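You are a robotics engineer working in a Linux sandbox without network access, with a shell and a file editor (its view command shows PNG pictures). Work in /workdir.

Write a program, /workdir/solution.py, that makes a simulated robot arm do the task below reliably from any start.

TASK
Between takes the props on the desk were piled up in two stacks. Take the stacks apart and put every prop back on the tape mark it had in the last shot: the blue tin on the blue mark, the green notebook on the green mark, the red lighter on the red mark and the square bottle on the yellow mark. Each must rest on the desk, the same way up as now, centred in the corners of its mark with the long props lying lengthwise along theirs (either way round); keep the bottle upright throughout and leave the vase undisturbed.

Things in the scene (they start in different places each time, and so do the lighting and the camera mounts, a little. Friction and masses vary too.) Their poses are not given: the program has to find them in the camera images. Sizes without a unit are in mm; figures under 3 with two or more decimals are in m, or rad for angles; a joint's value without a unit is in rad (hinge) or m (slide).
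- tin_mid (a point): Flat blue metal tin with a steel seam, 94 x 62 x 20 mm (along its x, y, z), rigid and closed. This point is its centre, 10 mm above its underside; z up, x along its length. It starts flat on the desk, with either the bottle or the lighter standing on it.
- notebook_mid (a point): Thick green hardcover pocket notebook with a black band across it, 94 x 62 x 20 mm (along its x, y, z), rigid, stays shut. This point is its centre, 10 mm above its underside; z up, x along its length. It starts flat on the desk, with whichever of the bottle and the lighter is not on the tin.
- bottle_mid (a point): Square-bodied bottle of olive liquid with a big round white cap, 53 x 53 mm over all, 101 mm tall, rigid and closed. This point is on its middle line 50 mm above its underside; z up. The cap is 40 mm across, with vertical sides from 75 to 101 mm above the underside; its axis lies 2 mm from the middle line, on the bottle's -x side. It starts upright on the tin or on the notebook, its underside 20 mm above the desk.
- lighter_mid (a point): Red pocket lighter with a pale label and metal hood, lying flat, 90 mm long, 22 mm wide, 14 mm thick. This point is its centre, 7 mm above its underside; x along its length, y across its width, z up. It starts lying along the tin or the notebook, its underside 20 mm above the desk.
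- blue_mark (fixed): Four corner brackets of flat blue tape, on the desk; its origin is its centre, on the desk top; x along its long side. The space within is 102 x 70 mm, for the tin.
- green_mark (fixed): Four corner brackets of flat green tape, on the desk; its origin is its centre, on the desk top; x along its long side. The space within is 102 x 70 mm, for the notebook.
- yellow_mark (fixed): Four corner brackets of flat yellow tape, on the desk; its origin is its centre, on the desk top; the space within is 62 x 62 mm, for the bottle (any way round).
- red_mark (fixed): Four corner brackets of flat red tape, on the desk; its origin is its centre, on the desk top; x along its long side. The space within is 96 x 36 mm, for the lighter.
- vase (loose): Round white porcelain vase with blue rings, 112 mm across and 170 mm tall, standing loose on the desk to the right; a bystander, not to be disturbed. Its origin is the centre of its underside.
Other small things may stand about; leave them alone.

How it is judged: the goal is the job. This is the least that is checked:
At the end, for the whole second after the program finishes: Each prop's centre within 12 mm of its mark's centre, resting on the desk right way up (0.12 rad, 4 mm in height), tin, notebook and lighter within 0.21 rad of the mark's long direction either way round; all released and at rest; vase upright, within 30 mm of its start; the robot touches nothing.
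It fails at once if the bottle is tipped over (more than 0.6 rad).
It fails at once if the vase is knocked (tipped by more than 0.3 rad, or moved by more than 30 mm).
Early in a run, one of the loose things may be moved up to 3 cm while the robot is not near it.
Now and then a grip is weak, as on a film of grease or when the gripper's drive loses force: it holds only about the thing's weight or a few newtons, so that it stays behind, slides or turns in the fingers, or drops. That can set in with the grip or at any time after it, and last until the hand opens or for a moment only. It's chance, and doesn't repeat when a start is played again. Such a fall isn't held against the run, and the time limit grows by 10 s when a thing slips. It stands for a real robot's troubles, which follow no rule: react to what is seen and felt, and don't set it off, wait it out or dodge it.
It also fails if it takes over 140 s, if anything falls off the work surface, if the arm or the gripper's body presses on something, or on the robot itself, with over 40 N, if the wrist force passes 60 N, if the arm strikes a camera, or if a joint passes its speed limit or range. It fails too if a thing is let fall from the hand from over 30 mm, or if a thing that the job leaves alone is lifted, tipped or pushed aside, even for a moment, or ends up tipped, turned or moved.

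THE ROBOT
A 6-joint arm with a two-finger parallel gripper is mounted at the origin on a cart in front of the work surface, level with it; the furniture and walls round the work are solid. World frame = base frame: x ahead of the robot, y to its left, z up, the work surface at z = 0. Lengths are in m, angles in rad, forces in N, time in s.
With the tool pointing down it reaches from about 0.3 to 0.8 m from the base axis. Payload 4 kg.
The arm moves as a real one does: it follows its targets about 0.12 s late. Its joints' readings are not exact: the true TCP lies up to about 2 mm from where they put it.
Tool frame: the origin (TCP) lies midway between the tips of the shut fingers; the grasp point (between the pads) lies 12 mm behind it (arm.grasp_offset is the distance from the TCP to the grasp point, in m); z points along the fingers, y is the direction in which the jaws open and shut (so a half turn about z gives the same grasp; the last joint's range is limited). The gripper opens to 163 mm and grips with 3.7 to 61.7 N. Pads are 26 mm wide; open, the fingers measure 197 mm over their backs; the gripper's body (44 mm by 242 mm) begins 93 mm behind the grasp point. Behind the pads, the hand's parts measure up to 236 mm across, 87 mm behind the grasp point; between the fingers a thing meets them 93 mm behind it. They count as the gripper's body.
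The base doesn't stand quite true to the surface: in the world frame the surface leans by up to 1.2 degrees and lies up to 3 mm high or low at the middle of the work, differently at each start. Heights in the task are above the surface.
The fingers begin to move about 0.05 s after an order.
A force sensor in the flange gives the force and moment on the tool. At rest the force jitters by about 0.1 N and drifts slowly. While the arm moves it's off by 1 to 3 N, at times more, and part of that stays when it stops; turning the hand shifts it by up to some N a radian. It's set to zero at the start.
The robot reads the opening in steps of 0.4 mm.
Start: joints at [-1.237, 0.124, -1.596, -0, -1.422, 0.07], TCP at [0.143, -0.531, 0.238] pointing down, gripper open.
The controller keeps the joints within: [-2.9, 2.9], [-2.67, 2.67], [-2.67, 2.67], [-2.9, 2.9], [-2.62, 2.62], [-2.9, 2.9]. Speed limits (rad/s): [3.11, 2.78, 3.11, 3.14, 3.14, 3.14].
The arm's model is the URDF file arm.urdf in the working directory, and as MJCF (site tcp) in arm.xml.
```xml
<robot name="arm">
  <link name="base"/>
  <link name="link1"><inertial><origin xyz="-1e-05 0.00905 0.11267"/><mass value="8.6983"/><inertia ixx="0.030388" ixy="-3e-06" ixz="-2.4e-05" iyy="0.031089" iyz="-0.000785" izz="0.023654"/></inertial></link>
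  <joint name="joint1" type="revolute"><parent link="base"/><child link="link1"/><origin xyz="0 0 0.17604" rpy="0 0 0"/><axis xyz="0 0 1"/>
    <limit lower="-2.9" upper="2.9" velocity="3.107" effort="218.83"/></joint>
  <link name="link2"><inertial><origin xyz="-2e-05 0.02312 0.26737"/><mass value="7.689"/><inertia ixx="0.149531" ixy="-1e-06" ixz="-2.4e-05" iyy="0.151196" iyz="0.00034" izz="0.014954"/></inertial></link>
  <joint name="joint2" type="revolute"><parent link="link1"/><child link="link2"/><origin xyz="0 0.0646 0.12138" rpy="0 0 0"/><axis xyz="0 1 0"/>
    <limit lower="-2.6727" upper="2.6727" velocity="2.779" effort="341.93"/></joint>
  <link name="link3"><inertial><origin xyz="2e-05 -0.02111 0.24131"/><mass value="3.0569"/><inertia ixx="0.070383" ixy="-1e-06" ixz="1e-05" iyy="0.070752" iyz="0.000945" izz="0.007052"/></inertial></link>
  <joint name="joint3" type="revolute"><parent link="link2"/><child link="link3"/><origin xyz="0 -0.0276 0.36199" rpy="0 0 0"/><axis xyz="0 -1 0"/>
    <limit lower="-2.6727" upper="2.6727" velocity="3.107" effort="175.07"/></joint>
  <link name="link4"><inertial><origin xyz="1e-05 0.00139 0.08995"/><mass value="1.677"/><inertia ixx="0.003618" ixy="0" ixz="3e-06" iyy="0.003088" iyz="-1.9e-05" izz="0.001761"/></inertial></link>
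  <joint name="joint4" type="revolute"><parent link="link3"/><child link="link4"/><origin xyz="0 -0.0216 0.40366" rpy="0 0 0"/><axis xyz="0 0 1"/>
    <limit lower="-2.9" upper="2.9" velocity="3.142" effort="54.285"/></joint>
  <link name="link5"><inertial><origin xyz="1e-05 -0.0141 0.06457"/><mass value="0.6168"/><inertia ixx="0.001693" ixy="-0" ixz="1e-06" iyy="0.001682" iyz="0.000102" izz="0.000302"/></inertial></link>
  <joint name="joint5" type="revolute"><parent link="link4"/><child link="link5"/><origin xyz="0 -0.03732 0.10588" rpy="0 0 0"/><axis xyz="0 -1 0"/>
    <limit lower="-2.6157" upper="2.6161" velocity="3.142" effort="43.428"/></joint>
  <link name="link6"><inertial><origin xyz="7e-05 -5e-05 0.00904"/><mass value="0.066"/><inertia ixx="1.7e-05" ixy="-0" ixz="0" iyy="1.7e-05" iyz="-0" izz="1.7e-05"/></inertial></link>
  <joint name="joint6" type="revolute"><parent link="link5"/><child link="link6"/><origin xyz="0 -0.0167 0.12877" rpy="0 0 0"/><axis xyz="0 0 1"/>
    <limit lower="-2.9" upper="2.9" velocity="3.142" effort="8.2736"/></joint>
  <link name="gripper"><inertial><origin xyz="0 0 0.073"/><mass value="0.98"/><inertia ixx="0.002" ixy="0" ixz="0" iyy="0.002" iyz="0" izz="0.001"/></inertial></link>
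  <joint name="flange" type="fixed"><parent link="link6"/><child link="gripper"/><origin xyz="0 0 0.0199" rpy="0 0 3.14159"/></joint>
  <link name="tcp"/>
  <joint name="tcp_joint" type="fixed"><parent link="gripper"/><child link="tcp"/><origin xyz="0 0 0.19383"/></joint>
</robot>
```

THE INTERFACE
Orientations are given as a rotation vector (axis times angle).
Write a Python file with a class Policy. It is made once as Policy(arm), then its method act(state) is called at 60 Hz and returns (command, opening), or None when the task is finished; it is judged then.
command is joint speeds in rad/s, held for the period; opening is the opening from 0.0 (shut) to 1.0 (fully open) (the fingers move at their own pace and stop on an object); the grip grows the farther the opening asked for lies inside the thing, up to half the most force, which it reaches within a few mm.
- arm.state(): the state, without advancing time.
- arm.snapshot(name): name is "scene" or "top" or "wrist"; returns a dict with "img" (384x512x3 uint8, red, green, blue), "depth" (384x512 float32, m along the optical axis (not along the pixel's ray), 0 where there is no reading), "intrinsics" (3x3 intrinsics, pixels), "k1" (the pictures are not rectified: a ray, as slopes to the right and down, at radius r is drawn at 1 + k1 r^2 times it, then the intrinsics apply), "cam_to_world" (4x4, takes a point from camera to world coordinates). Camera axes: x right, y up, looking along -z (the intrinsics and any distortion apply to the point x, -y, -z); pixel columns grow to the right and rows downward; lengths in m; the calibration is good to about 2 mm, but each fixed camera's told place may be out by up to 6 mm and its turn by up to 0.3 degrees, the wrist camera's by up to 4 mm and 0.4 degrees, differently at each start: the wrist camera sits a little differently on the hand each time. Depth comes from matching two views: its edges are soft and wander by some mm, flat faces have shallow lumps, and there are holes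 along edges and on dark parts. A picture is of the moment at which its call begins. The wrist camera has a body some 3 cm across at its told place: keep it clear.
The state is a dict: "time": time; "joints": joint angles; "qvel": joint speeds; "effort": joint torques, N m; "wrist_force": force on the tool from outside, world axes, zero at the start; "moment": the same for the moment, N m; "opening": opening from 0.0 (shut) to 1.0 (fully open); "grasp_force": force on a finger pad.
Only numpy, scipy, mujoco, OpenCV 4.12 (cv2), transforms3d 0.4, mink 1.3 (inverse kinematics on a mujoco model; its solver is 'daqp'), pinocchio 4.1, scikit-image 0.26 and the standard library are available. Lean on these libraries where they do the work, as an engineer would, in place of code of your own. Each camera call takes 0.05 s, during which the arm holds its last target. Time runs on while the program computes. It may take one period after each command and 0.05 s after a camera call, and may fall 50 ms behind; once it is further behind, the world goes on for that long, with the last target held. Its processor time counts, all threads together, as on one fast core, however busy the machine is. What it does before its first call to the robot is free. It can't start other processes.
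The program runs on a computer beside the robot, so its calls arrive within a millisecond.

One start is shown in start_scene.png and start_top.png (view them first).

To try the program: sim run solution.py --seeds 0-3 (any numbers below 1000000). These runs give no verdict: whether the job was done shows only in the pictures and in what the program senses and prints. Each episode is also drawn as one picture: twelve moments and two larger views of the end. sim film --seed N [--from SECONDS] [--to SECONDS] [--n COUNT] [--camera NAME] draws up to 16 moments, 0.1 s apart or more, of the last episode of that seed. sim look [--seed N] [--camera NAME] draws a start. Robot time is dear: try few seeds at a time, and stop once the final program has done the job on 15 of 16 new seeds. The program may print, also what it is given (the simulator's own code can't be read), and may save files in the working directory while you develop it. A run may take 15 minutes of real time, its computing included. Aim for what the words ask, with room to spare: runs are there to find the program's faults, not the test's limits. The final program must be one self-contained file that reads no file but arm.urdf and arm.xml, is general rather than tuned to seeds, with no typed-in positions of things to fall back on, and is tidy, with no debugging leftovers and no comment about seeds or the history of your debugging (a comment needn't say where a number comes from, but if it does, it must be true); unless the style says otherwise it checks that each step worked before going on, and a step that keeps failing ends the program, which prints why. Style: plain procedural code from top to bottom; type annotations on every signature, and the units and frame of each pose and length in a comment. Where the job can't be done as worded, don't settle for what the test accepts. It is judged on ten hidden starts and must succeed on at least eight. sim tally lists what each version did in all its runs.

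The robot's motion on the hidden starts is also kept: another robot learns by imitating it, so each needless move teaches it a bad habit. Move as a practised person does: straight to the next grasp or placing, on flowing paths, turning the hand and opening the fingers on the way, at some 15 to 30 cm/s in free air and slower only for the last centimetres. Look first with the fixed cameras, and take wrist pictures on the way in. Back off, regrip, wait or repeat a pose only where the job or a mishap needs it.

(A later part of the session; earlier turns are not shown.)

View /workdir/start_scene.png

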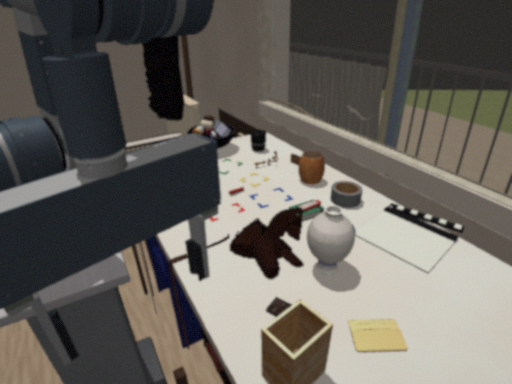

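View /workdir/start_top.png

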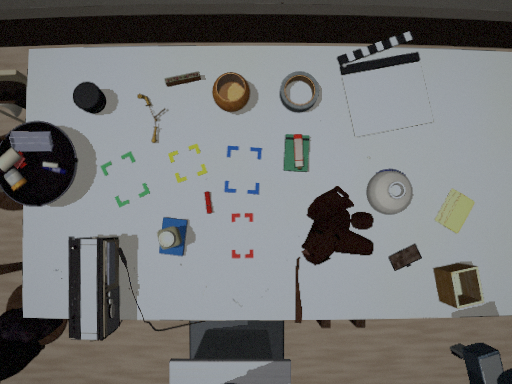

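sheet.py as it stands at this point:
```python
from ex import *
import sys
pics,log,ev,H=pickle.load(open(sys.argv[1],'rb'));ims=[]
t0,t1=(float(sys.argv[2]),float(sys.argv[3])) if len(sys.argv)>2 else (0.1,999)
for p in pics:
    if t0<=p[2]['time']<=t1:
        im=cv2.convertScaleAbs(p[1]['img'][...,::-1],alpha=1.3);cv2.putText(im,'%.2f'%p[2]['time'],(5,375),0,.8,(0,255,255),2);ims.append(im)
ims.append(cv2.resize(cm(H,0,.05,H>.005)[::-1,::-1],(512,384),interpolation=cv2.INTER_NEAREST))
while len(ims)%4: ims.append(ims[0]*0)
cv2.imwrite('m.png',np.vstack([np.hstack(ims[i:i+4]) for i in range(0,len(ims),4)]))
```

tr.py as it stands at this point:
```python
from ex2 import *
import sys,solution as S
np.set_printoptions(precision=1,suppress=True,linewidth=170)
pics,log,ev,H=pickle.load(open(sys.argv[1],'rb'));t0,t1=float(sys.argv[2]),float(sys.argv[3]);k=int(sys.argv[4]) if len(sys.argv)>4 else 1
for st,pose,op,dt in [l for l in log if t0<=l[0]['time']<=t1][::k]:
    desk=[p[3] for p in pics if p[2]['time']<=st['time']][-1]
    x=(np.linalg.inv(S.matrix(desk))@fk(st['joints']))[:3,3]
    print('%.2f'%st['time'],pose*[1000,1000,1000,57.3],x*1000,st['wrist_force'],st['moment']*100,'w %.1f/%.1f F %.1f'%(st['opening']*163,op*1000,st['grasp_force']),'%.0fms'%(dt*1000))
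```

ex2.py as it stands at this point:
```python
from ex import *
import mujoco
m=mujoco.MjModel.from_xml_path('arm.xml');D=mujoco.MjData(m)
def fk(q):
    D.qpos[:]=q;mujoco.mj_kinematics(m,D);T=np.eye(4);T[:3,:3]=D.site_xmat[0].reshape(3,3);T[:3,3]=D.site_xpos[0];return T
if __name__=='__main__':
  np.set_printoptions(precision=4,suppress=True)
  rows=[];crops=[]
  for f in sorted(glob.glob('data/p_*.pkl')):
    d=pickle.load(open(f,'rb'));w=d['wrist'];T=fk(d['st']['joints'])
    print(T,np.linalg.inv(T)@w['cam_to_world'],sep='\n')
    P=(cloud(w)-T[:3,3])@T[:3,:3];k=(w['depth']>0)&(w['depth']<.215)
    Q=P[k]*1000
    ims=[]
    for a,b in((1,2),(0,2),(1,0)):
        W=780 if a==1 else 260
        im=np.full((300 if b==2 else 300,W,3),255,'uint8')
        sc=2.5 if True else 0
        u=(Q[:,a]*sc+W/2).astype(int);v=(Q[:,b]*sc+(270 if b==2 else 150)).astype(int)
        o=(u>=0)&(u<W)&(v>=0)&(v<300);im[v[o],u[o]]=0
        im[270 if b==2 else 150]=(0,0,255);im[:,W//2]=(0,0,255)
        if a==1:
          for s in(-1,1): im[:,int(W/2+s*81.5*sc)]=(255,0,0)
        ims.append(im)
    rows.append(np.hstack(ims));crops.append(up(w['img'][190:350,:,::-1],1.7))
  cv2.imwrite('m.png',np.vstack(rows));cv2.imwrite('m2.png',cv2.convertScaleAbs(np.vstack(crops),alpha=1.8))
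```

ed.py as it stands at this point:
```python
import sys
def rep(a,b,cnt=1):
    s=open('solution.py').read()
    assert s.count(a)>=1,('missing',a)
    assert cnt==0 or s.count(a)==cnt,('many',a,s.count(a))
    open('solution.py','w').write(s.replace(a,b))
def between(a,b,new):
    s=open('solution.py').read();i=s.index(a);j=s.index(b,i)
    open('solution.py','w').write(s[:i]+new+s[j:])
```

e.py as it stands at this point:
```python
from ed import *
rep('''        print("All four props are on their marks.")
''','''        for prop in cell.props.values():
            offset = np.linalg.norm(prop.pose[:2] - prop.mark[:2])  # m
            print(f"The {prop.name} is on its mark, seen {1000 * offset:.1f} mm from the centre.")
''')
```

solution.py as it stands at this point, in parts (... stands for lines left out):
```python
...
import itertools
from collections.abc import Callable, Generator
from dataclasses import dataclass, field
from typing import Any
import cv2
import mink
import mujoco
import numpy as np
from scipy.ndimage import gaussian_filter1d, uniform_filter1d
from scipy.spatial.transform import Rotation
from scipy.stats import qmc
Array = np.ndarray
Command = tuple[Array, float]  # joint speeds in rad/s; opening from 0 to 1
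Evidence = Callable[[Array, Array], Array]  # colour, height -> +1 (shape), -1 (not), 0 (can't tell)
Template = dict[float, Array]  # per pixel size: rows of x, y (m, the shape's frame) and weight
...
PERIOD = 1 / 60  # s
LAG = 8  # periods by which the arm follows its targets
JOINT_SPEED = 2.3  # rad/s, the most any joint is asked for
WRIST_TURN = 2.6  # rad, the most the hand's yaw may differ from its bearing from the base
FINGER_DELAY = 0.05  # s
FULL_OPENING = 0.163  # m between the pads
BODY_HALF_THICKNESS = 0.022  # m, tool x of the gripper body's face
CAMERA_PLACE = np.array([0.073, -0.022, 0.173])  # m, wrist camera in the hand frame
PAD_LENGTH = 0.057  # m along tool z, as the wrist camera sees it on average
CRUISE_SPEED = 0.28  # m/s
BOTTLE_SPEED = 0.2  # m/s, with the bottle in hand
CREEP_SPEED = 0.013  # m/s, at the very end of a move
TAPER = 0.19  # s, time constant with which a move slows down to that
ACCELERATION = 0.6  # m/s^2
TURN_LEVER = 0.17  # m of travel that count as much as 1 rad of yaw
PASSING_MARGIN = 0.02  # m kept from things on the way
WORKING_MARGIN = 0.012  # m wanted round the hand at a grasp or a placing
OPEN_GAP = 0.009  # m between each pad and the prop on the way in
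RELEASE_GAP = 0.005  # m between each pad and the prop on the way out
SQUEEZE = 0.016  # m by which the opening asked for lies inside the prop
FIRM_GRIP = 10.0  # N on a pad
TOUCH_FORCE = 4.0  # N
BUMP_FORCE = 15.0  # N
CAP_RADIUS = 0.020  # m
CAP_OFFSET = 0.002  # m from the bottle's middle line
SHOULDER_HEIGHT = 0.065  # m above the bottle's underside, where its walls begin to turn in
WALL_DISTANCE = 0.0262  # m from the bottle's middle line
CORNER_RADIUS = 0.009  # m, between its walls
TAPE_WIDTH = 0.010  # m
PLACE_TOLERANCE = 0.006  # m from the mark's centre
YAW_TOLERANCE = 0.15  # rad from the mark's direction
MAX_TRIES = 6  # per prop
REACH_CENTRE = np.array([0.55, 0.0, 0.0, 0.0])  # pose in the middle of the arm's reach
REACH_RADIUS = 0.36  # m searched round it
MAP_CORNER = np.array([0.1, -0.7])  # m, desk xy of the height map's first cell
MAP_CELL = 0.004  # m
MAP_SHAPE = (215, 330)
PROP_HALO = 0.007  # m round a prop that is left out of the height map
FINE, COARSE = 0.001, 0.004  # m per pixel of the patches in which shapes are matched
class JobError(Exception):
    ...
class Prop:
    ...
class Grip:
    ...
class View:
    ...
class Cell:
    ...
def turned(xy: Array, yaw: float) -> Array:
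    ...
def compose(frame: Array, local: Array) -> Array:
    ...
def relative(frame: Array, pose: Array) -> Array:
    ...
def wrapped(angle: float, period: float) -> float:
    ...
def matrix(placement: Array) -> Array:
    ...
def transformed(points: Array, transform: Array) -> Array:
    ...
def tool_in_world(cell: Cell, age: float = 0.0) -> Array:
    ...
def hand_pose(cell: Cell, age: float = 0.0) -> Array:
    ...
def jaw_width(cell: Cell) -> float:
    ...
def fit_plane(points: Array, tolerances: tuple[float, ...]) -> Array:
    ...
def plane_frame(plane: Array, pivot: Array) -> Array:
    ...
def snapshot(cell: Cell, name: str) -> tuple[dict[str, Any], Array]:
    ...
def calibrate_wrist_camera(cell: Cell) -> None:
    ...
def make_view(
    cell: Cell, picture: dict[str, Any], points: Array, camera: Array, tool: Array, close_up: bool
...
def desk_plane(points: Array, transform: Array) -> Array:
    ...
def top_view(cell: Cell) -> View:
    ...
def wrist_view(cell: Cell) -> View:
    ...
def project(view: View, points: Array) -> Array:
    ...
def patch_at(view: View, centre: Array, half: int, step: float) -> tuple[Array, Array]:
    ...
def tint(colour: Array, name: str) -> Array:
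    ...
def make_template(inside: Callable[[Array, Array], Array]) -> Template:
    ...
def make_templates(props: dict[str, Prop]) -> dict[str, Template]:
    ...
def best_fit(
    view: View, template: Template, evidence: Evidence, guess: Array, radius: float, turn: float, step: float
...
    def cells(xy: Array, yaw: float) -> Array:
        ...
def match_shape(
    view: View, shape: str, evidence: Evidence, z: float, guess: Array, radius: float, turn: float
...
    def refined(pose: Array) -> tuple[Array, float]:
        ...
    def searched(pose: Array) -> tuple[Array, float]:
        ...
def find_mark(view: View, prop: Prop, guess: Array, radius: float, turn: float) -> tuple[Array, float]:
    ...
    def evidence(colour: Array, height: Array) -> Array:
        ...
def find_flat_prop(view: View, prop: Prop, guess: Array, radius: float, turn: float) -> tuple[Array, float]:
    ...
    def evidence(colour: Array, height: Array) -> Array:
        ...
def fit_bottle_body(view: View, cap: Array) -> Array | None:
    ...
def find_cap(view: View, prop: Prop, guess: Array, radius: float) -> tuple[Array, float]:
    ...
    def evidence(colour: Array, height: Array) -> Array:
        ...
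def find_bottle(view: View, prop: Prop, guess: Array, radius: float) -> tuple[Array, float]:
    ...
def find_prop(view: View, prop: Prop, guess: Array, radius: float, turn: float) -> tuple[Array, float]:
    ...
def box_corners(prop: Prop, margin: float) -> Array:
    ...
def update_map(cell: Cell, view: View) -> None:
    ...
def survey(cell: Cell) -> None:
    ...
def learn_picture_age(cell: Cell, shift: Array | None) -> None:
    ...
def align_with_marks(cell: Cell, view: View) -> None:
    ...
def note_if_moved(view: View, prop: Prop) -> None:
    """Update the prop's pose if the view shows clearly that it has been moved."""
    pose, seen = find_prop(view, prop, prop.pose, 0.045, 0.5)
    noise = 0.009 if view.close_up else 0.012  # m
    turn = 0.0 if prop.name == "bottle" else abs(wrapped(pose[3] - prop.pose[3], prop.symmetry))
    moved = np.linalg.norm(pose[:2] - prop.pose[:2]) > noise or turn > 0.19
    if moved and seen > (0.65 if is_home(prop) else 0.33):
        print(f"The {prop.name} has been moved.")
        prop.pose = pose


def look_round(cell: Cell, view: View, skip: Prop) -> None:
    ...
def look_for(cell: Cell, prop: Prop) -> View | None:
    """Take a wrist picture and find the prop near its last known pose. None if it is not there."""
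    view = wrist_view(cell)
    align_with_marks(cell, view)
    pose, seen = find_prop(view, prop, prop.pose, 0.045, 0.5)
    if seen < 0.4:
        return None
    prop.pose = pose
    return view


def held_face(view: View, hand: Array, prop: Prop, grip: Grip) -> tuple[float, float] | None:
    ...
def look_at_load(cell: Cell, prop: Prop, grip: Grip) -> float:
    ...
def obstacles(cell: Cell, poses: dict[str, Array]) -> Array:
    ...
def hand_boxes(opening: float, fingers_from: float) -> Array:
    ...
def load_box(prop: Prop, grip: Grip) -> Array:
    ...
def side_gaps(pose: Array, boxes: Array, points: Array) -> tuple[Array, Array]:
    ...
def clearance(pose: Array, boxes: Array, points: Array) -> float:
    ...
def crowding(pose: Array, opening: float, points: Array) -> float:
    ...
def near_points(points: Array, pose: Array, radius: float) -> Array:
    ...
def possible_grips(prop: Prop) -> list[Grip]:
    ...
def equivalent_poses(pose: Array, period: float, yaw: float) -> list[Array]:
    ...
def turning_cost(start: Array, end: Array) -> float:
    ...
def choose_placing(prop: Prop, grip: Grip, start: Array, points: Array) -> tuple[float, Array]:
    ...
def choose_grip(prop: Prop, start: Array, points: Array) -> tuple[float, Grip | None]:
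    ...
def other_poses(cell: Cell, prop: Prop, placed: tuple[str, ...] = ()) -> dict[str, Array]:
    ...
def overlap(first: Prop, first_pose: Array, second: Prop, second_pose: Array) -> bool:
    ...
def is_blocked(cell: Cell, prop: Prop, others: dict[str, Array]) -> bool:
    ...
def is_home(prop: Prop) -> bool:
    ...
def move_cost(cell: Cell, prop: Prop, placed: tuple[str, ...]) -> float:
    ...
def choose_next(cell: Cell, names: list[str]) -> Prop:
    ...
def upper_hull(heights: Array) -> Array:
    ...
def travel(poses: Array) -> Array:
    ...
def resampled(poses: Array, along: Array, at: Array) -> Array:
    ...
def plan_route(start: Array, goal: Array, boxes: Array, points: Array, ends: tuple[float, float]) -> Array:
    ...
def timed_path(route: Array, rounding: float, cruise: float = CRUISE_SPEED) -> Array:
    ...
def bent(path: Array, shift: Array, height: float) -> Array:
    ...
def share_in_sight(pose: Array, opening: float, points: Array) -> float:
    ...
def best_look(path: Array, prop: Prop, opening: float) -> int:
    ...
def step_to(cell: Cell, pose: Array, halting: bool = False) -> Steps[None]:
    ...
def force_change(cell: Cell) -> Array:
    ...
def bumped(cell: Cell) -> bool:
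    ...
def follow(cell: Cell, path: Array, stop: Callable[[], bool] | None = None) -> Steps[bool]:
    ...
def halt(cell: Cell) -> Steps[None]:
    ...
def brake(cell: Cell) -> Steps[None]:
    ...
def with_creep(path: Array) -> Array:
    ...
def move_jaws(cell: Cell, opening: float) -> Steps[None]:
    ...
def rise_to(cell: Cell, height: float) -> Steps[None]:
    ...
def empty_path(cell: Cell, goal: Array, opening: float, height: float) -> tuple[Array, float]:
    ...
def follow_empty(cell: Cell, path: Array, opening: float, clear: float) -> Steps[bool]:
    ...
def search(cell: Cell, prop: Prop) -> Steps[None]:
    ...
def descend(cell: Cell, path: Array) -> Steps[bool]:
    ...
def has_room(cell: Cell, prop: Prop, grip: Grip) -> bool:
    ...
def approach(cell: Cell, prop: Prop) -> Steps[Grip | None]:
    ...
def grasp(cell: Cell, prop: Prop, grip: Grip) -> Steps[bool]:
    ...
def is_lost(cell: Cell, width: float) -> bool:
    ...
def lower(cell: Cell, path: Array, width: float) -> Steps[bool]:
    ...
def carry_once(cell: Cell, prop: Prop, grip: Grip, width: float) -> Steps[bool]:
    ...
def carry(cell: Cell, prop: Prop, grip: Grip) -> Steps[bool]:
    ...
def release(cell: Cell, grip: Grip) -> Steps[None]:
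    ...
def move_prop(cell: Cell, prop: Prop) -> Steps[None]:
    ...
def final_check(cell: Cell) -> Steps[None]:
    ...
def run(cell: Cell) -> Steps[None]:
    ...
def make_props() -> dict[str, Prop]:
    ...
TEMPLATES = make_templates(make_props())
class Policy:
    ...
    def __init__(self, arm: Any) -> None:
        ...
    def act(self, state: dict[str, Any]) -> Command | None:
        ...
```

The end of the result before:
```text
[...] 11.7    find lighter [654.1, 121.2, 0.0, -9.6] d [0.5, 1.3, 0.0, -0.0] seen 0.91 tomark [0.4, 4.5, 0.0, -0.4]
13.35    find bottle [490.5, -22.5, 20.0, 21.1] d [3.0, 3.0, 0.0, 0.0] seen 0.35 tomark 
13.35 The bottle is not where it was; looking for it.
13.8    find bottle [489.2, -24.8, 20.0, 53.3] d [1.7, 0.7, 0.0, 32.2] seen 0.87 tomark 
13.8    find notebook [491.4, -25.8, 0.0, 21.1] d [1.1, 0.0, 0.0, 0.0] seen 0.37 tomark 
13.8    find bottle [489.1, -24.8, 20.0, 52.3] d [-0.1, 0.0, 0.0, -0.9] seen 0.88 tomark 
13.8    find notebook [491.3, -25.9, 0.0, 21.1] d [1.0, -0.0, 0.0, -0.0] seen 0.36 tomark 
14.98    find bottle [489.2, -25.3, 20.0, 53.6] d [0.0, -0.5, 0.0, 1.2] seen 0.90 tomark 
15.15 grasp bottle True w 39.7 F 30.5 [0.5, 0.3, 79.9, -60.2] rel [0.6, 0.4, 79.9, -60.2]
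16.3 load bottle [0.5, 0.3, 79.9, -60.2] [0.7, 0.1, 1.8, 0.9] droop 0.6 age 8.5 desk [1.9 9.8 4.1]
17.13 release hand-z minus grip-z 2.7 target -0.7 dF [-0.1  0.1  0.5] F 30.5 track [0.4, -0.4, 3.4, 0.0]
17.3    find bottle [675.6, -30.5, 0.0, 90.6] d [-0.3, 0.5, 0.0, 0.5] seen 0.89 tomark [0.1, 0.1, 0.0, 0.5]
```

```bash
cd /workdir && python sheet.py data/r_*.pkl 13 14; python tr.py data/r_*.pkl 12.8 14.6 4; grep -h "" /dev/null; for f in old/r_*; do python - $f <<'EOF'
import pickle,sys
pics,log,ev,H=pickle.load(open(sys.argv[1],'rb'))
g=[t for t,m in ev if m.startswith('grasp bottle')]
if g: print([m.split('seen')[1][:5] for t,m in ev if 'find bottle' in m and g[0]-1.6<t<g[0]-.4],end=' ')
EOF
done
```

View /workdir/m.png

```text
12.80 [556.5 104.7 124.9 -10.1] [575.5 137.1 117.3] [ 1.7  3.3 -1.9] [ 4.1 -3.  -0.5] w 58.0/58.0 F 0.0 0ms
12.87 [548.3  89.3 131.6  -9.9] [567.4 121.7 123.9] [ 2.3  3.8 -0.2] [ 4.  -2.4 -0.8] w 58.0/58.0 F 0.0 0ms
12.93 [540.2  73.9 138.3  -9.8] [559.2 106.3 130.5] [ 1.1  3.6 -0.1] [ 3.8 -2.6 -0.5] w 58.0/58.0 F 0.0 0ms
13.00 [532.   58.5 144.9  -9.7] [551.   90.9 137.2] [2.2 2.  0. ] [ 3.  -2.7  0.1] w 58.0/58.0 F 0.0 0ms
13.07 [523.8  43.1 151.6  -9.5] [542.9  75.5 143.8] [1.7 1.7 0.5] [ 3.3 -2.3 -0.7] w 58.0/58.0 F 0.0 0ms
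13.13 [515.7  27.6 158.2  -9.4] [534.7  60.1 150.4] [3.9 2.9 0.6] [ 2.7 -4.   1. ] w 58.0/58.0 F 0.0 0ms
13.20 [507.5  12.2 164.8  -9.2] [526.6  44.7 157.1] [ 0.7  2.7 -0.7] [ 3.  -2.3 -0. ] w 58.0/58.0 F 0.0 0ms
13.27 [499.2  -3.5 170.   -9.1] [518.4  29.3 163.7] [2.  4.5 1.3] [ 5.4 -2.6 -0.8] w 58.0/58.0 F 0.0 0ms
13.33 [491.3 -18.2 166.1  -9. ] [510.4  13.6 170.1] [ 1.8  3.1 -1.3] [ 4.  -1.9 -0.4] w 58.0/58.0 F 0.0 0ms
13.45 [486.7 -27.  171.6  -8.9] [498.7  -9.6 174.5] [3.1 3.1 0.9] [-6.2  2.5 -0.6] w 58.0/58.0 F 0.0 0ms
13.52 [485.4 -29.4 172.9  -8.9] [493.2 -18.  174.1] [2.7 3.3 0.1] [ 0.6 -0.4 -0.6] w 58.0/58.0 F 0.0 0ms
13.58 [485.6 -29.  172.9  -8.9] [489.1 -24.1 174. ] [ 2.7  2.4 -0.1] [-2.8  1.4 -0.4] w 58.0/71.0 F 0.0 0ms
13.65 [486.4 -27.5 172.9  -8.9] [487.5 -26.9 173.9] [2.2 3.  0.6] [-1.5 -0.9 -0.8] w 64.6/71.0 F 0.0 0ms
13.72 [487.1 -26.3 172.9  -8.9] [487.2 -27.2 173.5] [2.9 3.4 0.9] [ 4.3 -3.5  0.1] w 69.6/71.0 F 0.0 0ms
13.78 [487.5 -25.5 172.9  -8.9] [487.  -27.4 173. ] [3.6 2.8 0.8] [ 1.6 -4.1 -0.2] w 70.6/71.0 F 0.0 1ms
13.95 [487.5 -25.6 172.4  -8.8] [487.8 -27.1 172. ] [3.2 2.7 0.9] [ 3.  -3.6  0.5] w 71.0/58.0 F 0.0 2ms
14.02 [487.7 -25.4 169.7  -8.5] [487.4 -26.7 171.5] [3.  2.9 0.8] [ 2.7 -3.1 -0.2] w 64.3/58.0 F 0.0 0ms
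14.08 [488.2 -25.2 164.5  -7.9] [486.9 -26.2 170.8] [2.6 3.  0.9] [ 3.5 -1.5 -0.7] w 59.7/58.0 F 0.0 1ms
14.15 [488.8 -24.8 156.7  -7.1] [487.4 -25.7 168.7] [1.9 2.1 1.3] [ 2.  -1.5 -0.4] w 58.3/58.0 F 0.0 0ms
14.22 [489.1 -24.7 146.   -6.8] [488.7 -25.1 164.1] [2.5 2.7 0.3] [ 4.7 -3.  -1.3] w 58.0/58.0 F 0.0 0ms
14.28 [489.1 -24.7 133.3  -6.7] [489.6 -24.7 156.4] [2.3 2.  1.2] [ 3.4 -3.4  0.4] w 58.0/58.0 F 0.0 0ms
14.35 [489.1 -24.7 122.7  -6.7] [489.9 -24.5 145.5] [1.  3.2 0.8] [ 3.1 -4.6 -0.6] w 58.0/58.0 F 0.0 0ms
14.42 [489.1 -24.7 115.3  -6.7] [489.2 -24.5 133.2] [3.2 3.  0.4] [ 2.8 -3.5  0.1] w 58.0/58.0 F 0.0 2ms
14.48 [489.1 -24.7 110.   -6.7] [488.1 -24.5 122.1] [1.9 1.6 0.1] [ 3.5 -2.5 -0.4] w 58.0/58.0 F 0.0 0ms
14.55 [489.1 -24.7 106.3  -6.7] [487.7 -24.5 114. ] [ 1.8  2.5 -0.1] [ 3.4 -2.3 -0.4] w 58.0/58.0 F 0.0 1ms
[' 0.88'] [' 0.85', ' 0.82'] [' 0.88'] [' 0.57'] [' 0.81'] [' 0.72'] [' 0.44'] [' 0.83'] [' 0.77'] [' 0.68'] [' 0.85'] [' 0.85'] [' 0.83'] [' 0.79'] [' 0.64'] [' 0.68'] [' 0.89'] [' 0.96'] [' 0.77'] [' 0.91'] [' 0.91'] [' 0.96'] [' 0.91'] [' 0.51'] [' 0.60'] [' 0.89'] [' 0.93'] [' 0.89'] [' 0.93'] [' 0.52'] [' 0.93'] [' 0.89'] [' 0.90'] [' 0.93'] [' 0.52'] [' 0.94'] [' 0.86'] [' 0.92']
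```

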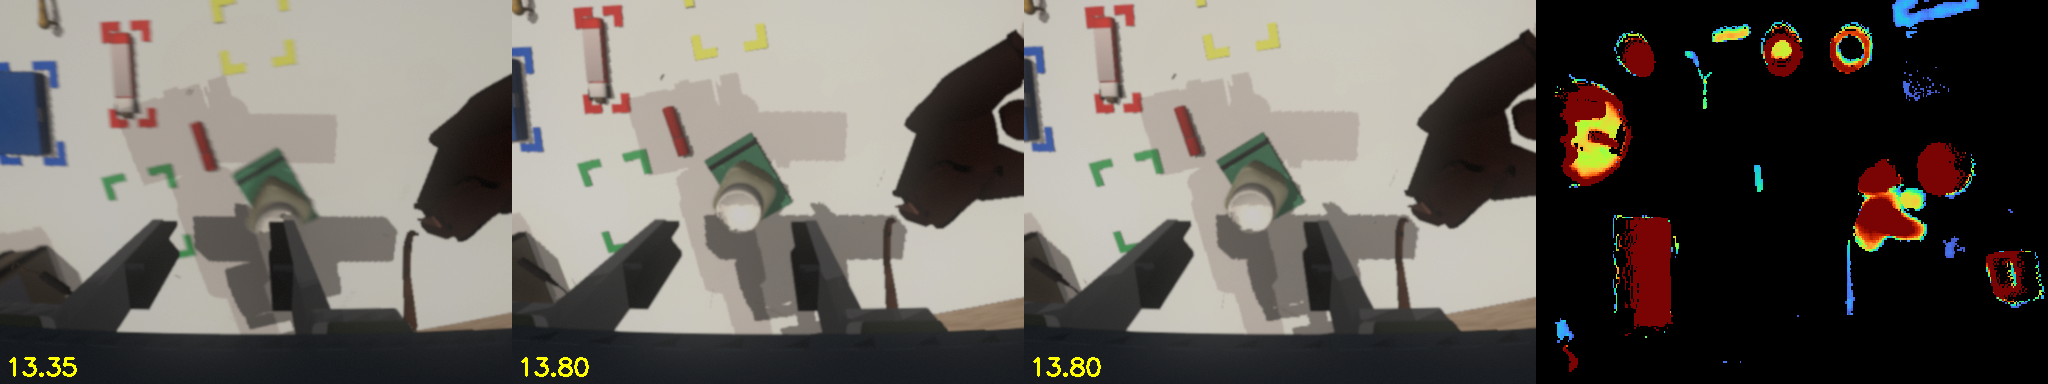

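```bash
cd /workdir && cat > mv.py <<'EOF'
from ex2 import *
import glob,solution as S,cv2
for f in sorted(glob.glob('old/r_*')+glob.glob('data/r_*'),key=lambda s:s[-14:]):
    pics,log,ev,H=pickle.load(open(f,'rb'))
    tops=[p for p in pics if p[0]=='top']
    if len(tops)<2: continue
    a,b=(cv2.medianBlur(t[1]['depth'],5) for t in(tops[0],tops[-1]))
    a,b=a[130:230,345:420],b[130:230,345:420]
    ch=((np.abs(a-b)>.05)&(a>0)&(b>0)).sum()
    i,j=np.nonzero(H>.06);xy=S.MAP_CORNER+(np.c_[i,j]+.5)*S.MAP_CELL
    top=xy[(H[i,j]>.15)&(xy[:,1]<-.25)&(xy[:,0]>.4)&(xy[:,0]<.75)]
    c=np.median(top,0);m=np.linalg.norm(xy-c,axis=1)<.07
    pts=np.c_[xy[m],H[i,j][m]].astype('f4')
    cl=min((S.clearance(p,S.hand_boxes(st['opening']*.163,0),pts),st['time']) for st,p,o,_ in log[::4])
    big=[m[:90] for t,m in ev if 'find' in m and t>0 and np.hypot(*eval(m[m.index(' d [')+3:m.index('seen')])[:2])>14]
    print(f[-12:],'vasepix',ch,c.round(3),'clear %.0f at %.1f'%(cl[0]*1000,cl[1]),'INJ' if any('INJ' in m for t,m in ev) else big[:2])
EOF
python mv.py
```

```text
8142.519.pkl vasepix 57 [ 0.61  -0.394] clear 1000 at 0.0 []
8143.164.pkl vasepix 13 [ 0.626 -0.418] clear 1000 at 0.0 []
8535.654.pkl vasepix 23 [ 0.594 -0.406] clear 1000 at 0.0 []
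8552.843.pkl vasepix 85 [ 0.606 -0.41 ] clear 1000 at 0.0 []
8799.403.pkl vasepix 68 [ 0.626 -0.418] clear 1000 at 0.0 []
8804.852.pkl vasepix 53 [ 0.594 -0.398] clear 1000 at 0.0 []
8807.943.pkl vasepix 53 [ 0.608 -0.41 ] clear 118 at 2.1 []
8947.321.pkl vasepix 154 [ 0.618 -0.426] clear 1000 at 0.0 []
8952.425.pkl vasepix 31 [ 0.602 -0.426] clear 1000 at 0.0 []
8959.149.pkl vasepix 60 [ 0.586 -0.418] clear 117 at 1.9 []
8961.159.pkl vasepix 59 [ 0.578 -0.406] clear 1000 at 0.0 []
9005.114.pkl vasepix 56 [ 0.59  -0.394] clear 1000 at 0.0 []
9013.957.pkl vasepix 55 [ 0.61  -0.406] clear 1000 at 0.0 []
9016.800.pkl vasepix 77 [ 0.622 -0.398] clear 1000 at 0.0 []
9022.323.pkl vasepix 40 [ 0.586 -0.414] clear 1000 at 0.0 []
9270.068.pkl vasepix 38 [ 0.586 -0.414] clear 1000 at 0.0 []
9347.998.pkl vasepix 216 [ 0.606 -0.418] clear 1000 at 0.0 []
9353.704.pkl vasepix 173 [ 0.618 -0.43 ] clear 1000 at 0.0 []
9365.713.pkl vasepix 60 [ 0.59  -0.414] clear 1000 at 0.0 []
9378.117.pkl vasepix 8 [ 0.598 -0.428] clear 1000 at 0.0 []
9425.434.pkl vasepix 375 [ 0.582 -0.422] clear 1000 at 0.0 []
9425.569.pkl vasepix 49 [ 0.614 -0.414] clear 1000 at 0.0 []
9448.622.pkl vasepix 46 [ 0.62  -0.396] clear 1000 at 0.0 []
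9613.739.pkl vasepix 74 [ 0.63  -0.402] clear 94 at 2.6 INJ
9618.218.pkl vasepix 10 [ 0.586 -0.426] clear 116 at 2.4 INJ
9618.619.pkl vasepix 55 [ 0.622 -0.398] clear 1000 at 0.0 INJ
9659.225.pkl vasepix 59 [ 0.586 -0.418] clear 1000 at 0.0 INJ
0360.159.pkl vasepix 76 [ 0.618 -0.394] clear 102 at 2.4 INJ
0545.353.pkl vasepix 48 [ 0.63 -0.39] clear 103 at 2.4 INJ
0554.369.pkl vasepix 75 [ 0.618 -0.398] clear 1000 at 0.0 INJ
0851.956.pkl vasepix 42 [ 0.634 -0.414] clear 1000 at 0.0 INJ
1114.779.pkl vasepix 49 [ 0.582 -0.418] clear 76 at 2.2 []
```

```bash
cd /workdir && cat > e.py <<'EOF'
from ed import *
rep('''    pose, seen = find_prop(view, prop, prop.pose, 0.045, 0.5)
    if seen < 0.4:
''','''    pose, seen = find_prop(view, prop, prop.pose, 0.045, 0.5)
    # A finger may hide much of it; less will do if that only confirms where it was.
    if seen < (0.25 if np.linalg.norm(pose[:2] - prop.pose[:2]) < 0.006 else 0.4):
''')
EOF
python e.py; sim run solution.py --seeds 104-111
```

```text
seed 104: ran (21.22 s, 0.17 s of it while the program computed)
  peaks (forces smoothed over 0.04 s; joint_speed as a share of its limit): {'wrist_N': 5.23, 'joint_speed': 0.3}
  printed:
    The tin is on its mark, seen 0.8 mm from the centre.
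    The notebook is on its mark, seen 0.9 mm from the centre.
    The lighter is on its mark, seen 1.2 mm from the centre.
    The bottle is on its mark, seen 4.6 mm from the centre.
seed 105: ran (21.49 s, 0.24 s of it while the program computed)
  peaks (forces smoothed over 0.04 s; joint_speed as a share of its limit): {'wrist_N': 2.72, 'joint_speed': 0.29}
  printed:
    The tin is on its mark, seen 2.1 mm from the centre.
    The notebook is on its mark, seen 1.7 mm from the centre.
    The lighter is on its mark, seen 1.5 mm from the centre.
    The bottle is on its mark, seen 0.4 mm from the centre.
seed 106: ran (20.81 s, 0.16 s of it while the program computed)
  peaks (forces smoothed over 0.04 s; joint_speed as a share of its limit): {'wrist_N': 2.41, 'joint_speed': 0.31}
  printed:
    The tin is on its mark, seen 0.4 mm from the centre.
    The notebook is on its mark, seen 2.7 mm from the centre.
    The lighter is on its mark, seen 0.0 mm from the centre.
    The bottle is on its mark, seen 1.1 mm from the centre.
seed 107: ran (23.53 s, 0.2 s of it while the program computed)
  peaks (forces smoothed over 0.04 s; joint_speed as a share of its limit): {'wrist_N': 2.21, 'joint_speed': 0.28}
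  printed:
    The tin is on its mark, seen 1.1 mm from the centre.
    The notebook is on its mark, seen 1.4 mm from the centre.
    The lighter is on its mark, seen 1.4 mm from the centre.
    The bottle is on its mark, seen 2.4 mm from the centre.
seed 108: ran (22.16 s, 0.21 s of it while the program computed)
  peaks (forces smoothed over 0.04 s; joint_speed as a share of its limit): {'wrist_N': 3.23, 'joint_speed': 0.31}
  printed:
    The tin is on its mark, seen 0.2 mm from the centre.
    The notebook is on its mark, seen 0.9 mm from the centre.
    The lighter is on its mark, seen 0.4 mm from the centre.
    The bottle is on its mark, seen 0.5 mm from the centre.
seed 109: ran (22.53 s, 0.33 s of it while the program computed)
  peaks (forces smoothed over 0.04 s; joint_speed as a share of its limit): {'wrist_N': 2.92, 'joint_speed': 0.29}
  printed:
    The notebook has been moved.
    The tin is on its mark, seen 0.7 mm from the centre.
    The notebook is on its mark, seen 0.5 mm from the centre.
    The lighter is on its mark, seen 0.4 mm from the centre.
    The bottle is on its mark, seen 2.3 mm from the centre.
seed 110: ran (22.82 s, 0.2 s of it while the program computed)
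  peaks (forces smoothed over 0.04 s; joint_speed as a share of its limit): {'wrist_N': 2.77, 'joint_speed': 0.33}
  printed:
    The notebook has been moved.
    The bottle has been moved.
    The tin is on its mark, seen 0.8 mm from the centre.
    The notebook is on its mark, seen 1.0 mm from the centre.
    The lighter is on its mark, seen 1.0 mm from the centre.
    The bottle is on its mark, seen 2.2 mm from the centre.
seed 111: ran (23.06 s, 0.23 s of it while the program computed)
  peaks (forces smoothed over 0.04 s; joint_speed as a share of its limit): {'wrist_N': 2.59, 'joint_speed': 0.34}
  printed:
    The tin has been moved.
    The tin slipped out of the fingers.
    The tin is on its mark, seen 1.5 mm from the centre.
    The notebook is on its mark, seen 0.4 mm from the centre.
    The lighter is on its mark, seen 0.3 mm from the centre.
    The bottle is on its mark, seen 1.6 mm from the centre.
seed 104 drawn, picture: /workdir/pics/film_61_104.png
seed 105 drawn, picture: /workdir/pics/film_61_105.png
seed 106 drawn, picture: /workdir/pics/film_61_106.png
seed 107 drawn, picture: /workdir/pics/film_61_107.png
seed 108 drawn, picture: /workdir/pics/film_61_108.png
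seed 109 drawn, picture: /workdir/pics/film_61_109.png
seed 110 drawn, picture: /workdir/pics/film_61_110.png
seed 111 drawn, picture: /workdir/pics/film_61_111.png
8 run
```

```bash
cd /workdir && cat > mont.py <<'EOF'
import cv2,sys,numpy as np
T=[]
for f in sys.argv[1:]:
    im=cv2.imread(f);w=cv2.resize(im[675:,:600],(400,300));t=cv2.resize(im[675+130:675+330,600+100:600+400],(450,300),interpolation=cv2.INTER_CUBIC)
    x=np.hstack([w,t]);cv2.putText(x,f.split('_')[-1][:-4],(5,290),0,.9,(0,0,255),2);T.append(x)
cv2.imwrite('m.png',np.vstack([np.hstack(T[i:i+2]) for i in range(0,len(T),2)]))
EOF
python mont.py pics/film_61_1{04,05,06,07,08,09,10,11}.png; sim film --seed 110 --from 0 --to 8 --n 9 --camera top
```

View /workdir/m.png

```text
picture: /workdir/pics/part_7_110.png
```

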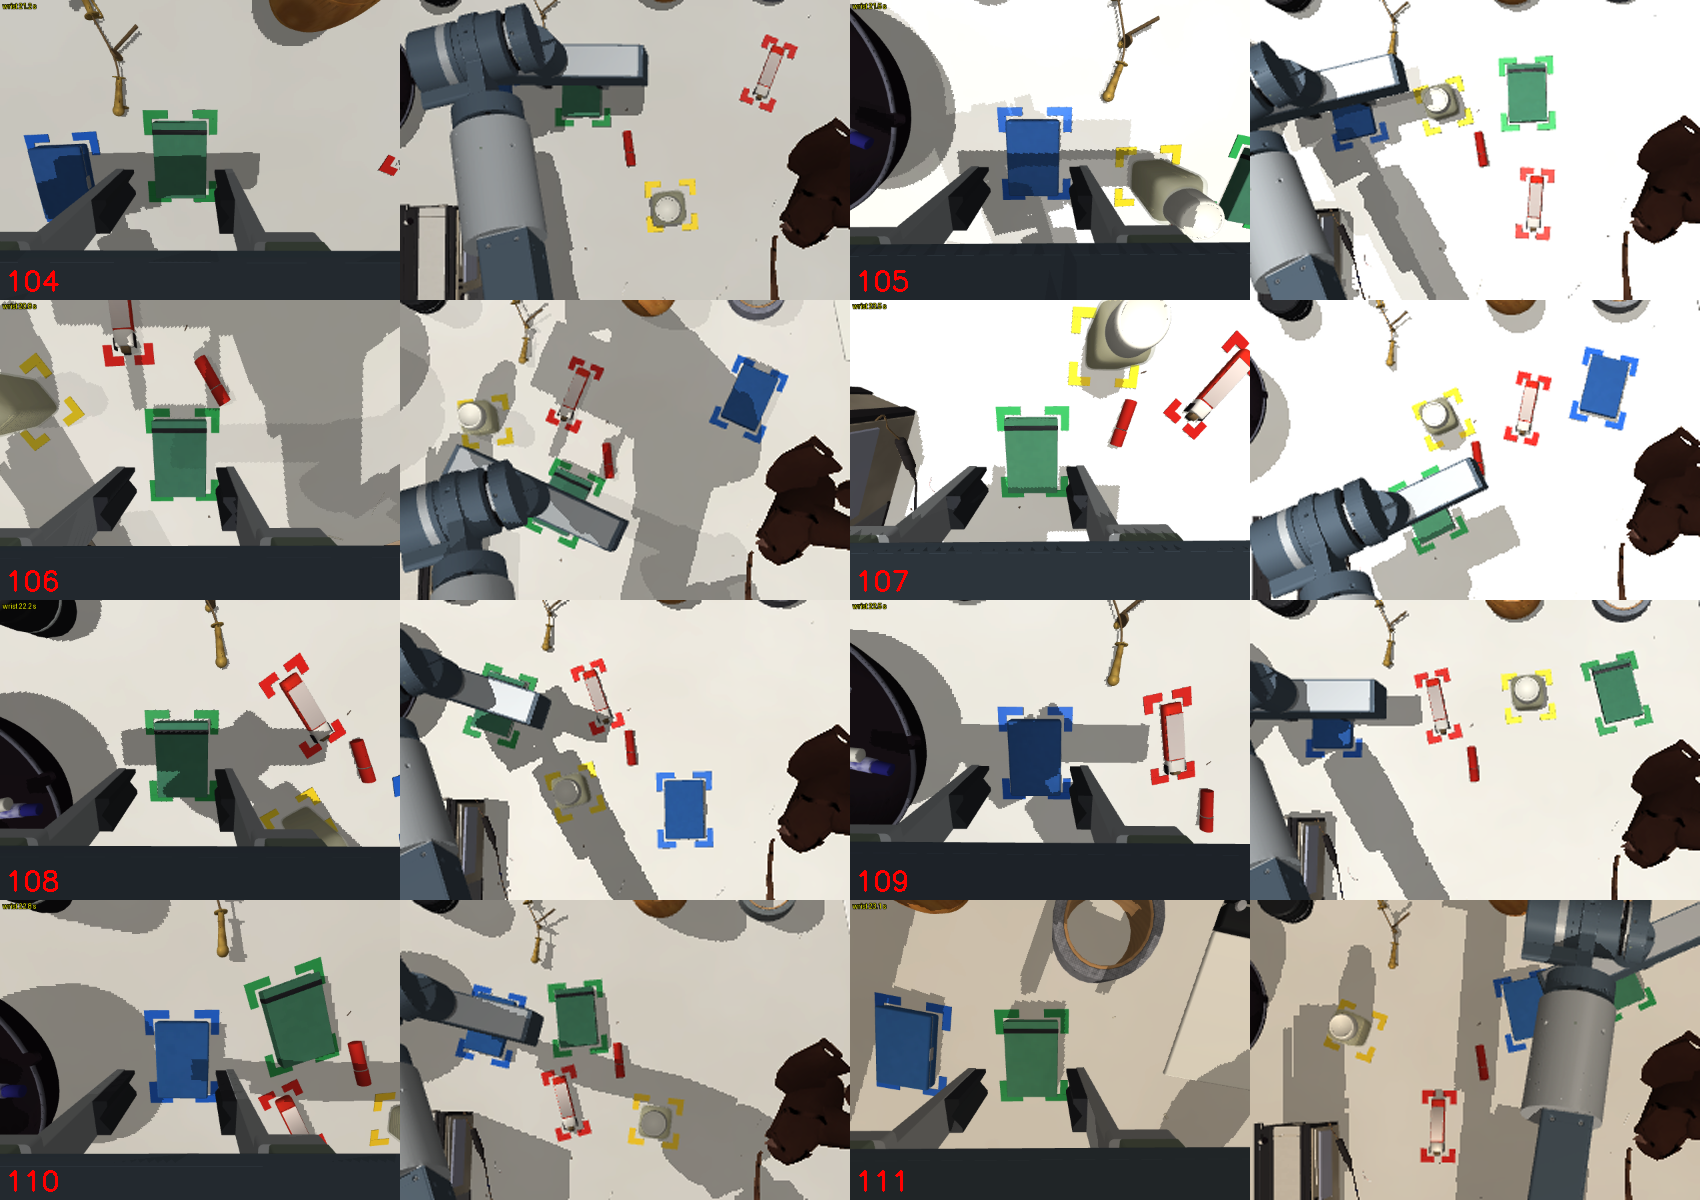

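View /workdir/pics/part_7_110.png

```bash
cd /workdir && sim run solution.py --seeds 112-119
```

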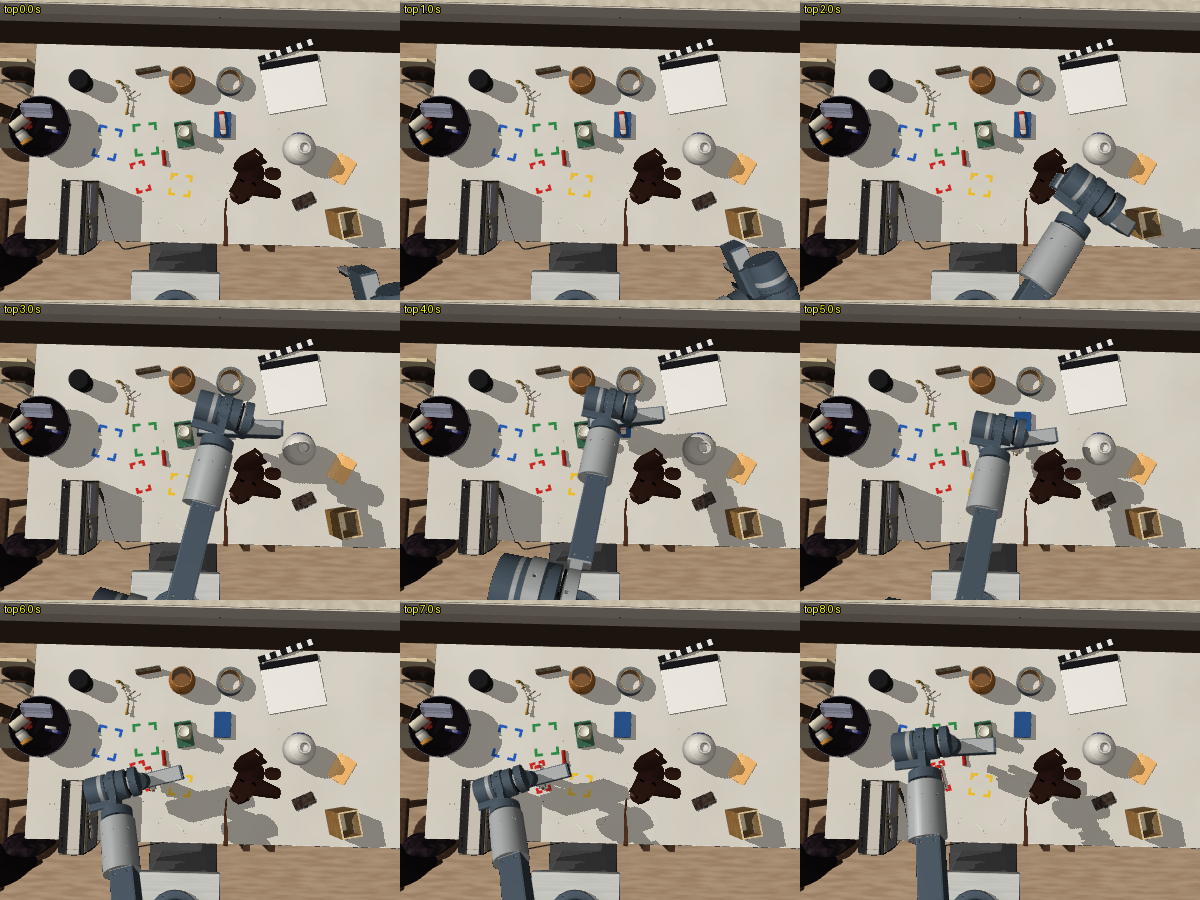

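```text
seed 112: ran (23.22 s, 0.36 s of it while the program computed)
  peaks (forces smoothed over 0.04 s; joint_speed as a share of its limit): {'wrist_N': 3.24, 'joint_speed': 0.32}
  printed:
    The tin is on its mark, seen 3.2 mm from the centre.
    The notebook is on its mark, seen 1.8 mm from the centre.
    The lighter is on its mark, seen 1.3 mm from the centre.
    The bottle is on its mark, seen 0.6 mm from the centre.
seed 113: ran (22.82 s, 0.39 s of it while the program computed)
  peaks (forces smoothed over 0.04 s; joint_speed as a share of its limit): {'wrist_N': 5.27, 'joint_speed': 0.32}
  printed:
    The tin is on its mark, seen 1.2 mm from the centre.
    The notebook is on its mark, seen 1.2 mm from the centre.
    The lighter is on its mark, seen 0.6 mm from the centre.
    The bottle is on its mark, seen 1.1 mm from the centre.
seed 114: ran (24.22 s, 0.36 s of it while the program computed)
  peaks (forces smoothed over 0.04 s; joint_speed as a share of its limit): {'wrist_N': 3.23, 'joint_speed': 0.28}
  printed:
    The tin is on its mark, seen 2.2 mm from the centre.
    The notebook is on its mark, seen 0.6 mm from the centre.
    The lighter is on its mark, seen 1.1 mm from the centre.
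    The bottle is on its mark, seen 1.1 mm from the centre.
seed 115: ran (23.23 s, 0.45 s of it while the program computed)
  peaks (forces smoothed over 0.04 s; joint_speed as a share of its limit): {'wrist_N': 2.62, 'joint_speed': 0.3}
  printed:
    The tin is on its mark, seen 2.5 mm from the centre.
    The notebook is on its mark, seen 0.2 mm from the centre.
    The lighter is on its mark, seen 1.6 mm from the centre.
    The bottle is on its mark, seen 0.9 mm from the centre.
seed 116: ran (23.44 s, 0.17 s of it while the program computed)
  peaks (forces smoothed over 0.04 s; joint_speed as a share of its limit): {'wrist_N': 2.61, 'joint_speed': 0.3}
  printed:
    The tin is on its mark, seen 0.5 mm from the centre.
    The notebook is on its mark, seen 2.0 mm from the centre.
    The lighter is on its mark, seen 0.6 mm from the centre.
    The bottle is on its mark, seen 1.2 mm from the centre.
seed 117: ran (21.97 s, 0.15 s of it while the program computed)
  peaks (forces smoothed over 0.04 s; joint_speed as a share of its limit): {'wrist_N': 3.59, 'joint_speed': 0.29}
  printed:
    The tin is on its mark, seen 1.8 mm from the centre.
    The notebook is on its mark, seen 0.2 mm from the centre.
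    The lighter is on its mark, seen 1.1 mm from the centre.
    The bottle is on its mark, seen 0.6 mm from the centre.
seed 118: ran (22.26 s, 0.14 s of it while the program computed)
  peaks (forces smoothed over 0.04 s; joint_speed as a share of its limit): {'wrist_N': 3.81, 'joint_speed': 0.45}
  printed:
    The tin is on its mark, seen 1.2 mm from the centre.
    The notebook is on its mark, seen 0.7 mm from the centre.
    The lighter is on its mark, seen 0.7 mm from the centre.
    The bottle is on its mark, seen 2.3 mm from the centre.
seed 119: ran (21.57 s, 0.16 s of it while the program computed)
  peaks (forces smoothed over 0.04 s; joint_speed as a share of its limit): {'wrist_N': 2.28, 'joint_speed': 0.3}
  printed:
    The notebook has been moved.
    The tin is on its mark, seen 0.5 mm from the centre.
    The notebook is on its mark, seen 1.9 mm from the centre.
    The lighter is on its mark, seen 0.6 mm from the centre.
    The bottle is on its mark, seen 3.0 mm from the centre.
seed 112 drawn, picture: /workdir/pics/film_69_112.png
seed 113 drawn, picture: /workdir/pics/film_69_113.png
seed 114 drawn, picture: /workdir/pics/film_69_114.png
seed 115 drawn, picture: /workdir/pics/film_69_115.png
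seed 116 drawn, picture: /workdir/pics/film_69_116.png
seed 117 drawn, picture: /workdir/pics/film_69_117.png
seed 118 drawn, picture: /workdir/pics/film_69_118.png
seed 119 drawn, picture: /workdir/pics/film_69_119.png
8 run
```

```bash
cd /workdir && python mont.py pics/film_69_11{2,3,4,5,6,7,8,9}.png; sim tally | tail -9; grep -n -i "seed\|debug\|TODO\|open(\|pickle" solution.py; python - <<'EOF'
import ast,re
s=open('solution.py').read();t=ast.parse(s)
for n in ast.walk(t):
    if isinstance(n,ast.FunctionDef):
        if n.returns is None or any(a.annotation is None and a.arg!='self' for a in n.args.args): print('unannotated',n.name)
        if len(re.findall(r'\b'+n.name+r'\b',s))<2: print('unused',n.name)
for c in re.findall(r'^([A-Z_]+) =',s,re.M):
    if len(re.findall(r'\b'+c+r'\b',s))<2: print('unused',c)
print(len(s.splitlines()))
EOF
```

View /workdir/m.png

```text
version 8, dev.py: 8 runs, on seeds 15,20-26; peak wrist force 3 N, highest fall 1 mm, largest shift of a thing to be left alone 0 mm
version 9, devi.py: 6 runs, on seeds 30-35; peak wrist force 15 N, highest fall 62 mm, largest shift of a thing to be left alone 0 mm
version 10, devi.py: 3 runs, on seeds 31,35-36; peak wrist force 7 N, highest fall 40 mm, largest shift of a thing to be left alone 0 mm
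version 11, devi.py: 2 runs, on seeds 31,37; peak wrist force 21 N, highest fall 3 mm, largest shift of a thing to be left alone 0 mm
version 12, devi.py: 2 runs, on seeds 31,38; peak wrist force 2 N, highest fall 1 mm, largest shift of a thing to be left alone 0 mm
version 13, devi.py: 3 runs, on seeds 36,39-40; peak wrist force 10 N, highest fall 31 mm, largest shift of a thing to be left alone 0 mm
version 14, solution.py: 4 runs, on seeds 100-103; peak wrist force 3 N, highest fall 0 mm, largest shift of a thing to be left alone 0 mm
version 15, dev.py: 1 runs, on seeds 100; peak wrist force 3 N, highest fall 0 mm, largest shift of a thing to be left alone 0 mm
version 16, solution.py as it stands: 16 runs, on seeds 104-119; peak wrist force 5 N, highest fall 0 mm, largest shift of a thing to be left alone 0 mm
unused __init__
unused act
1350
```

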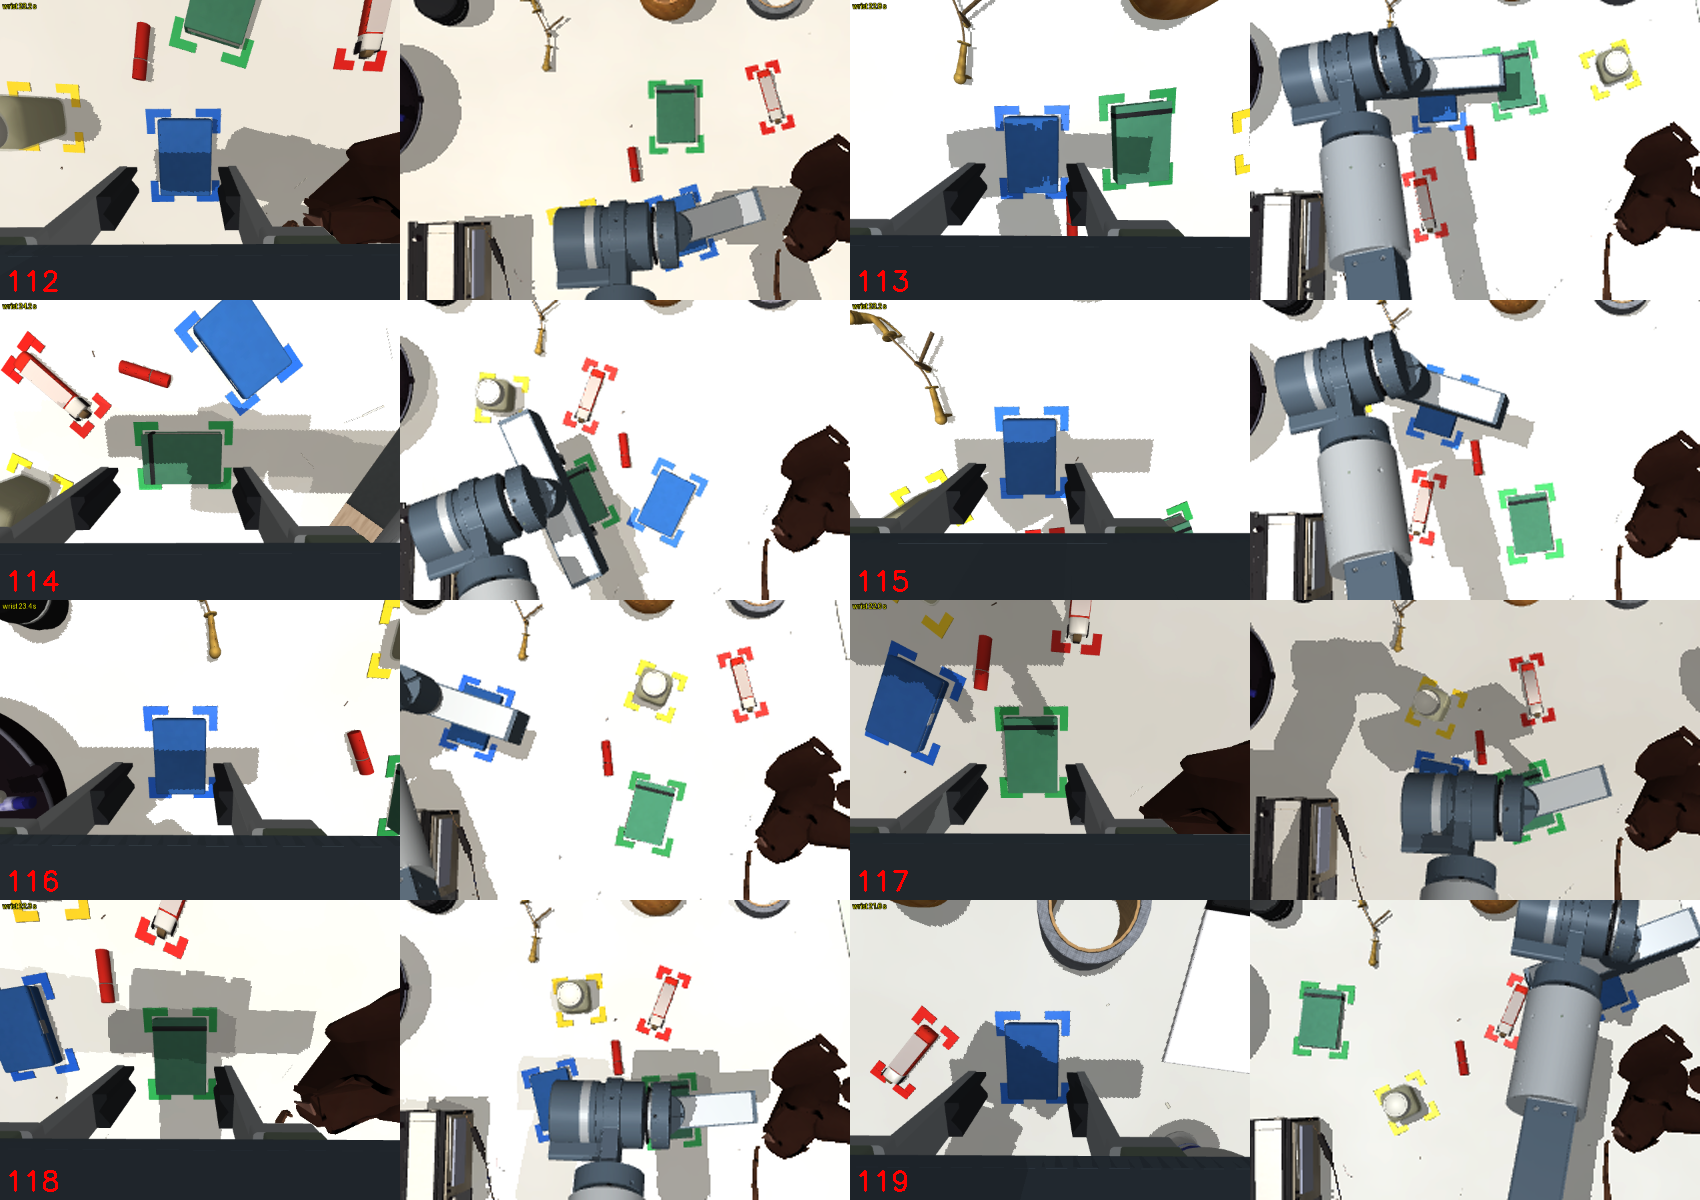

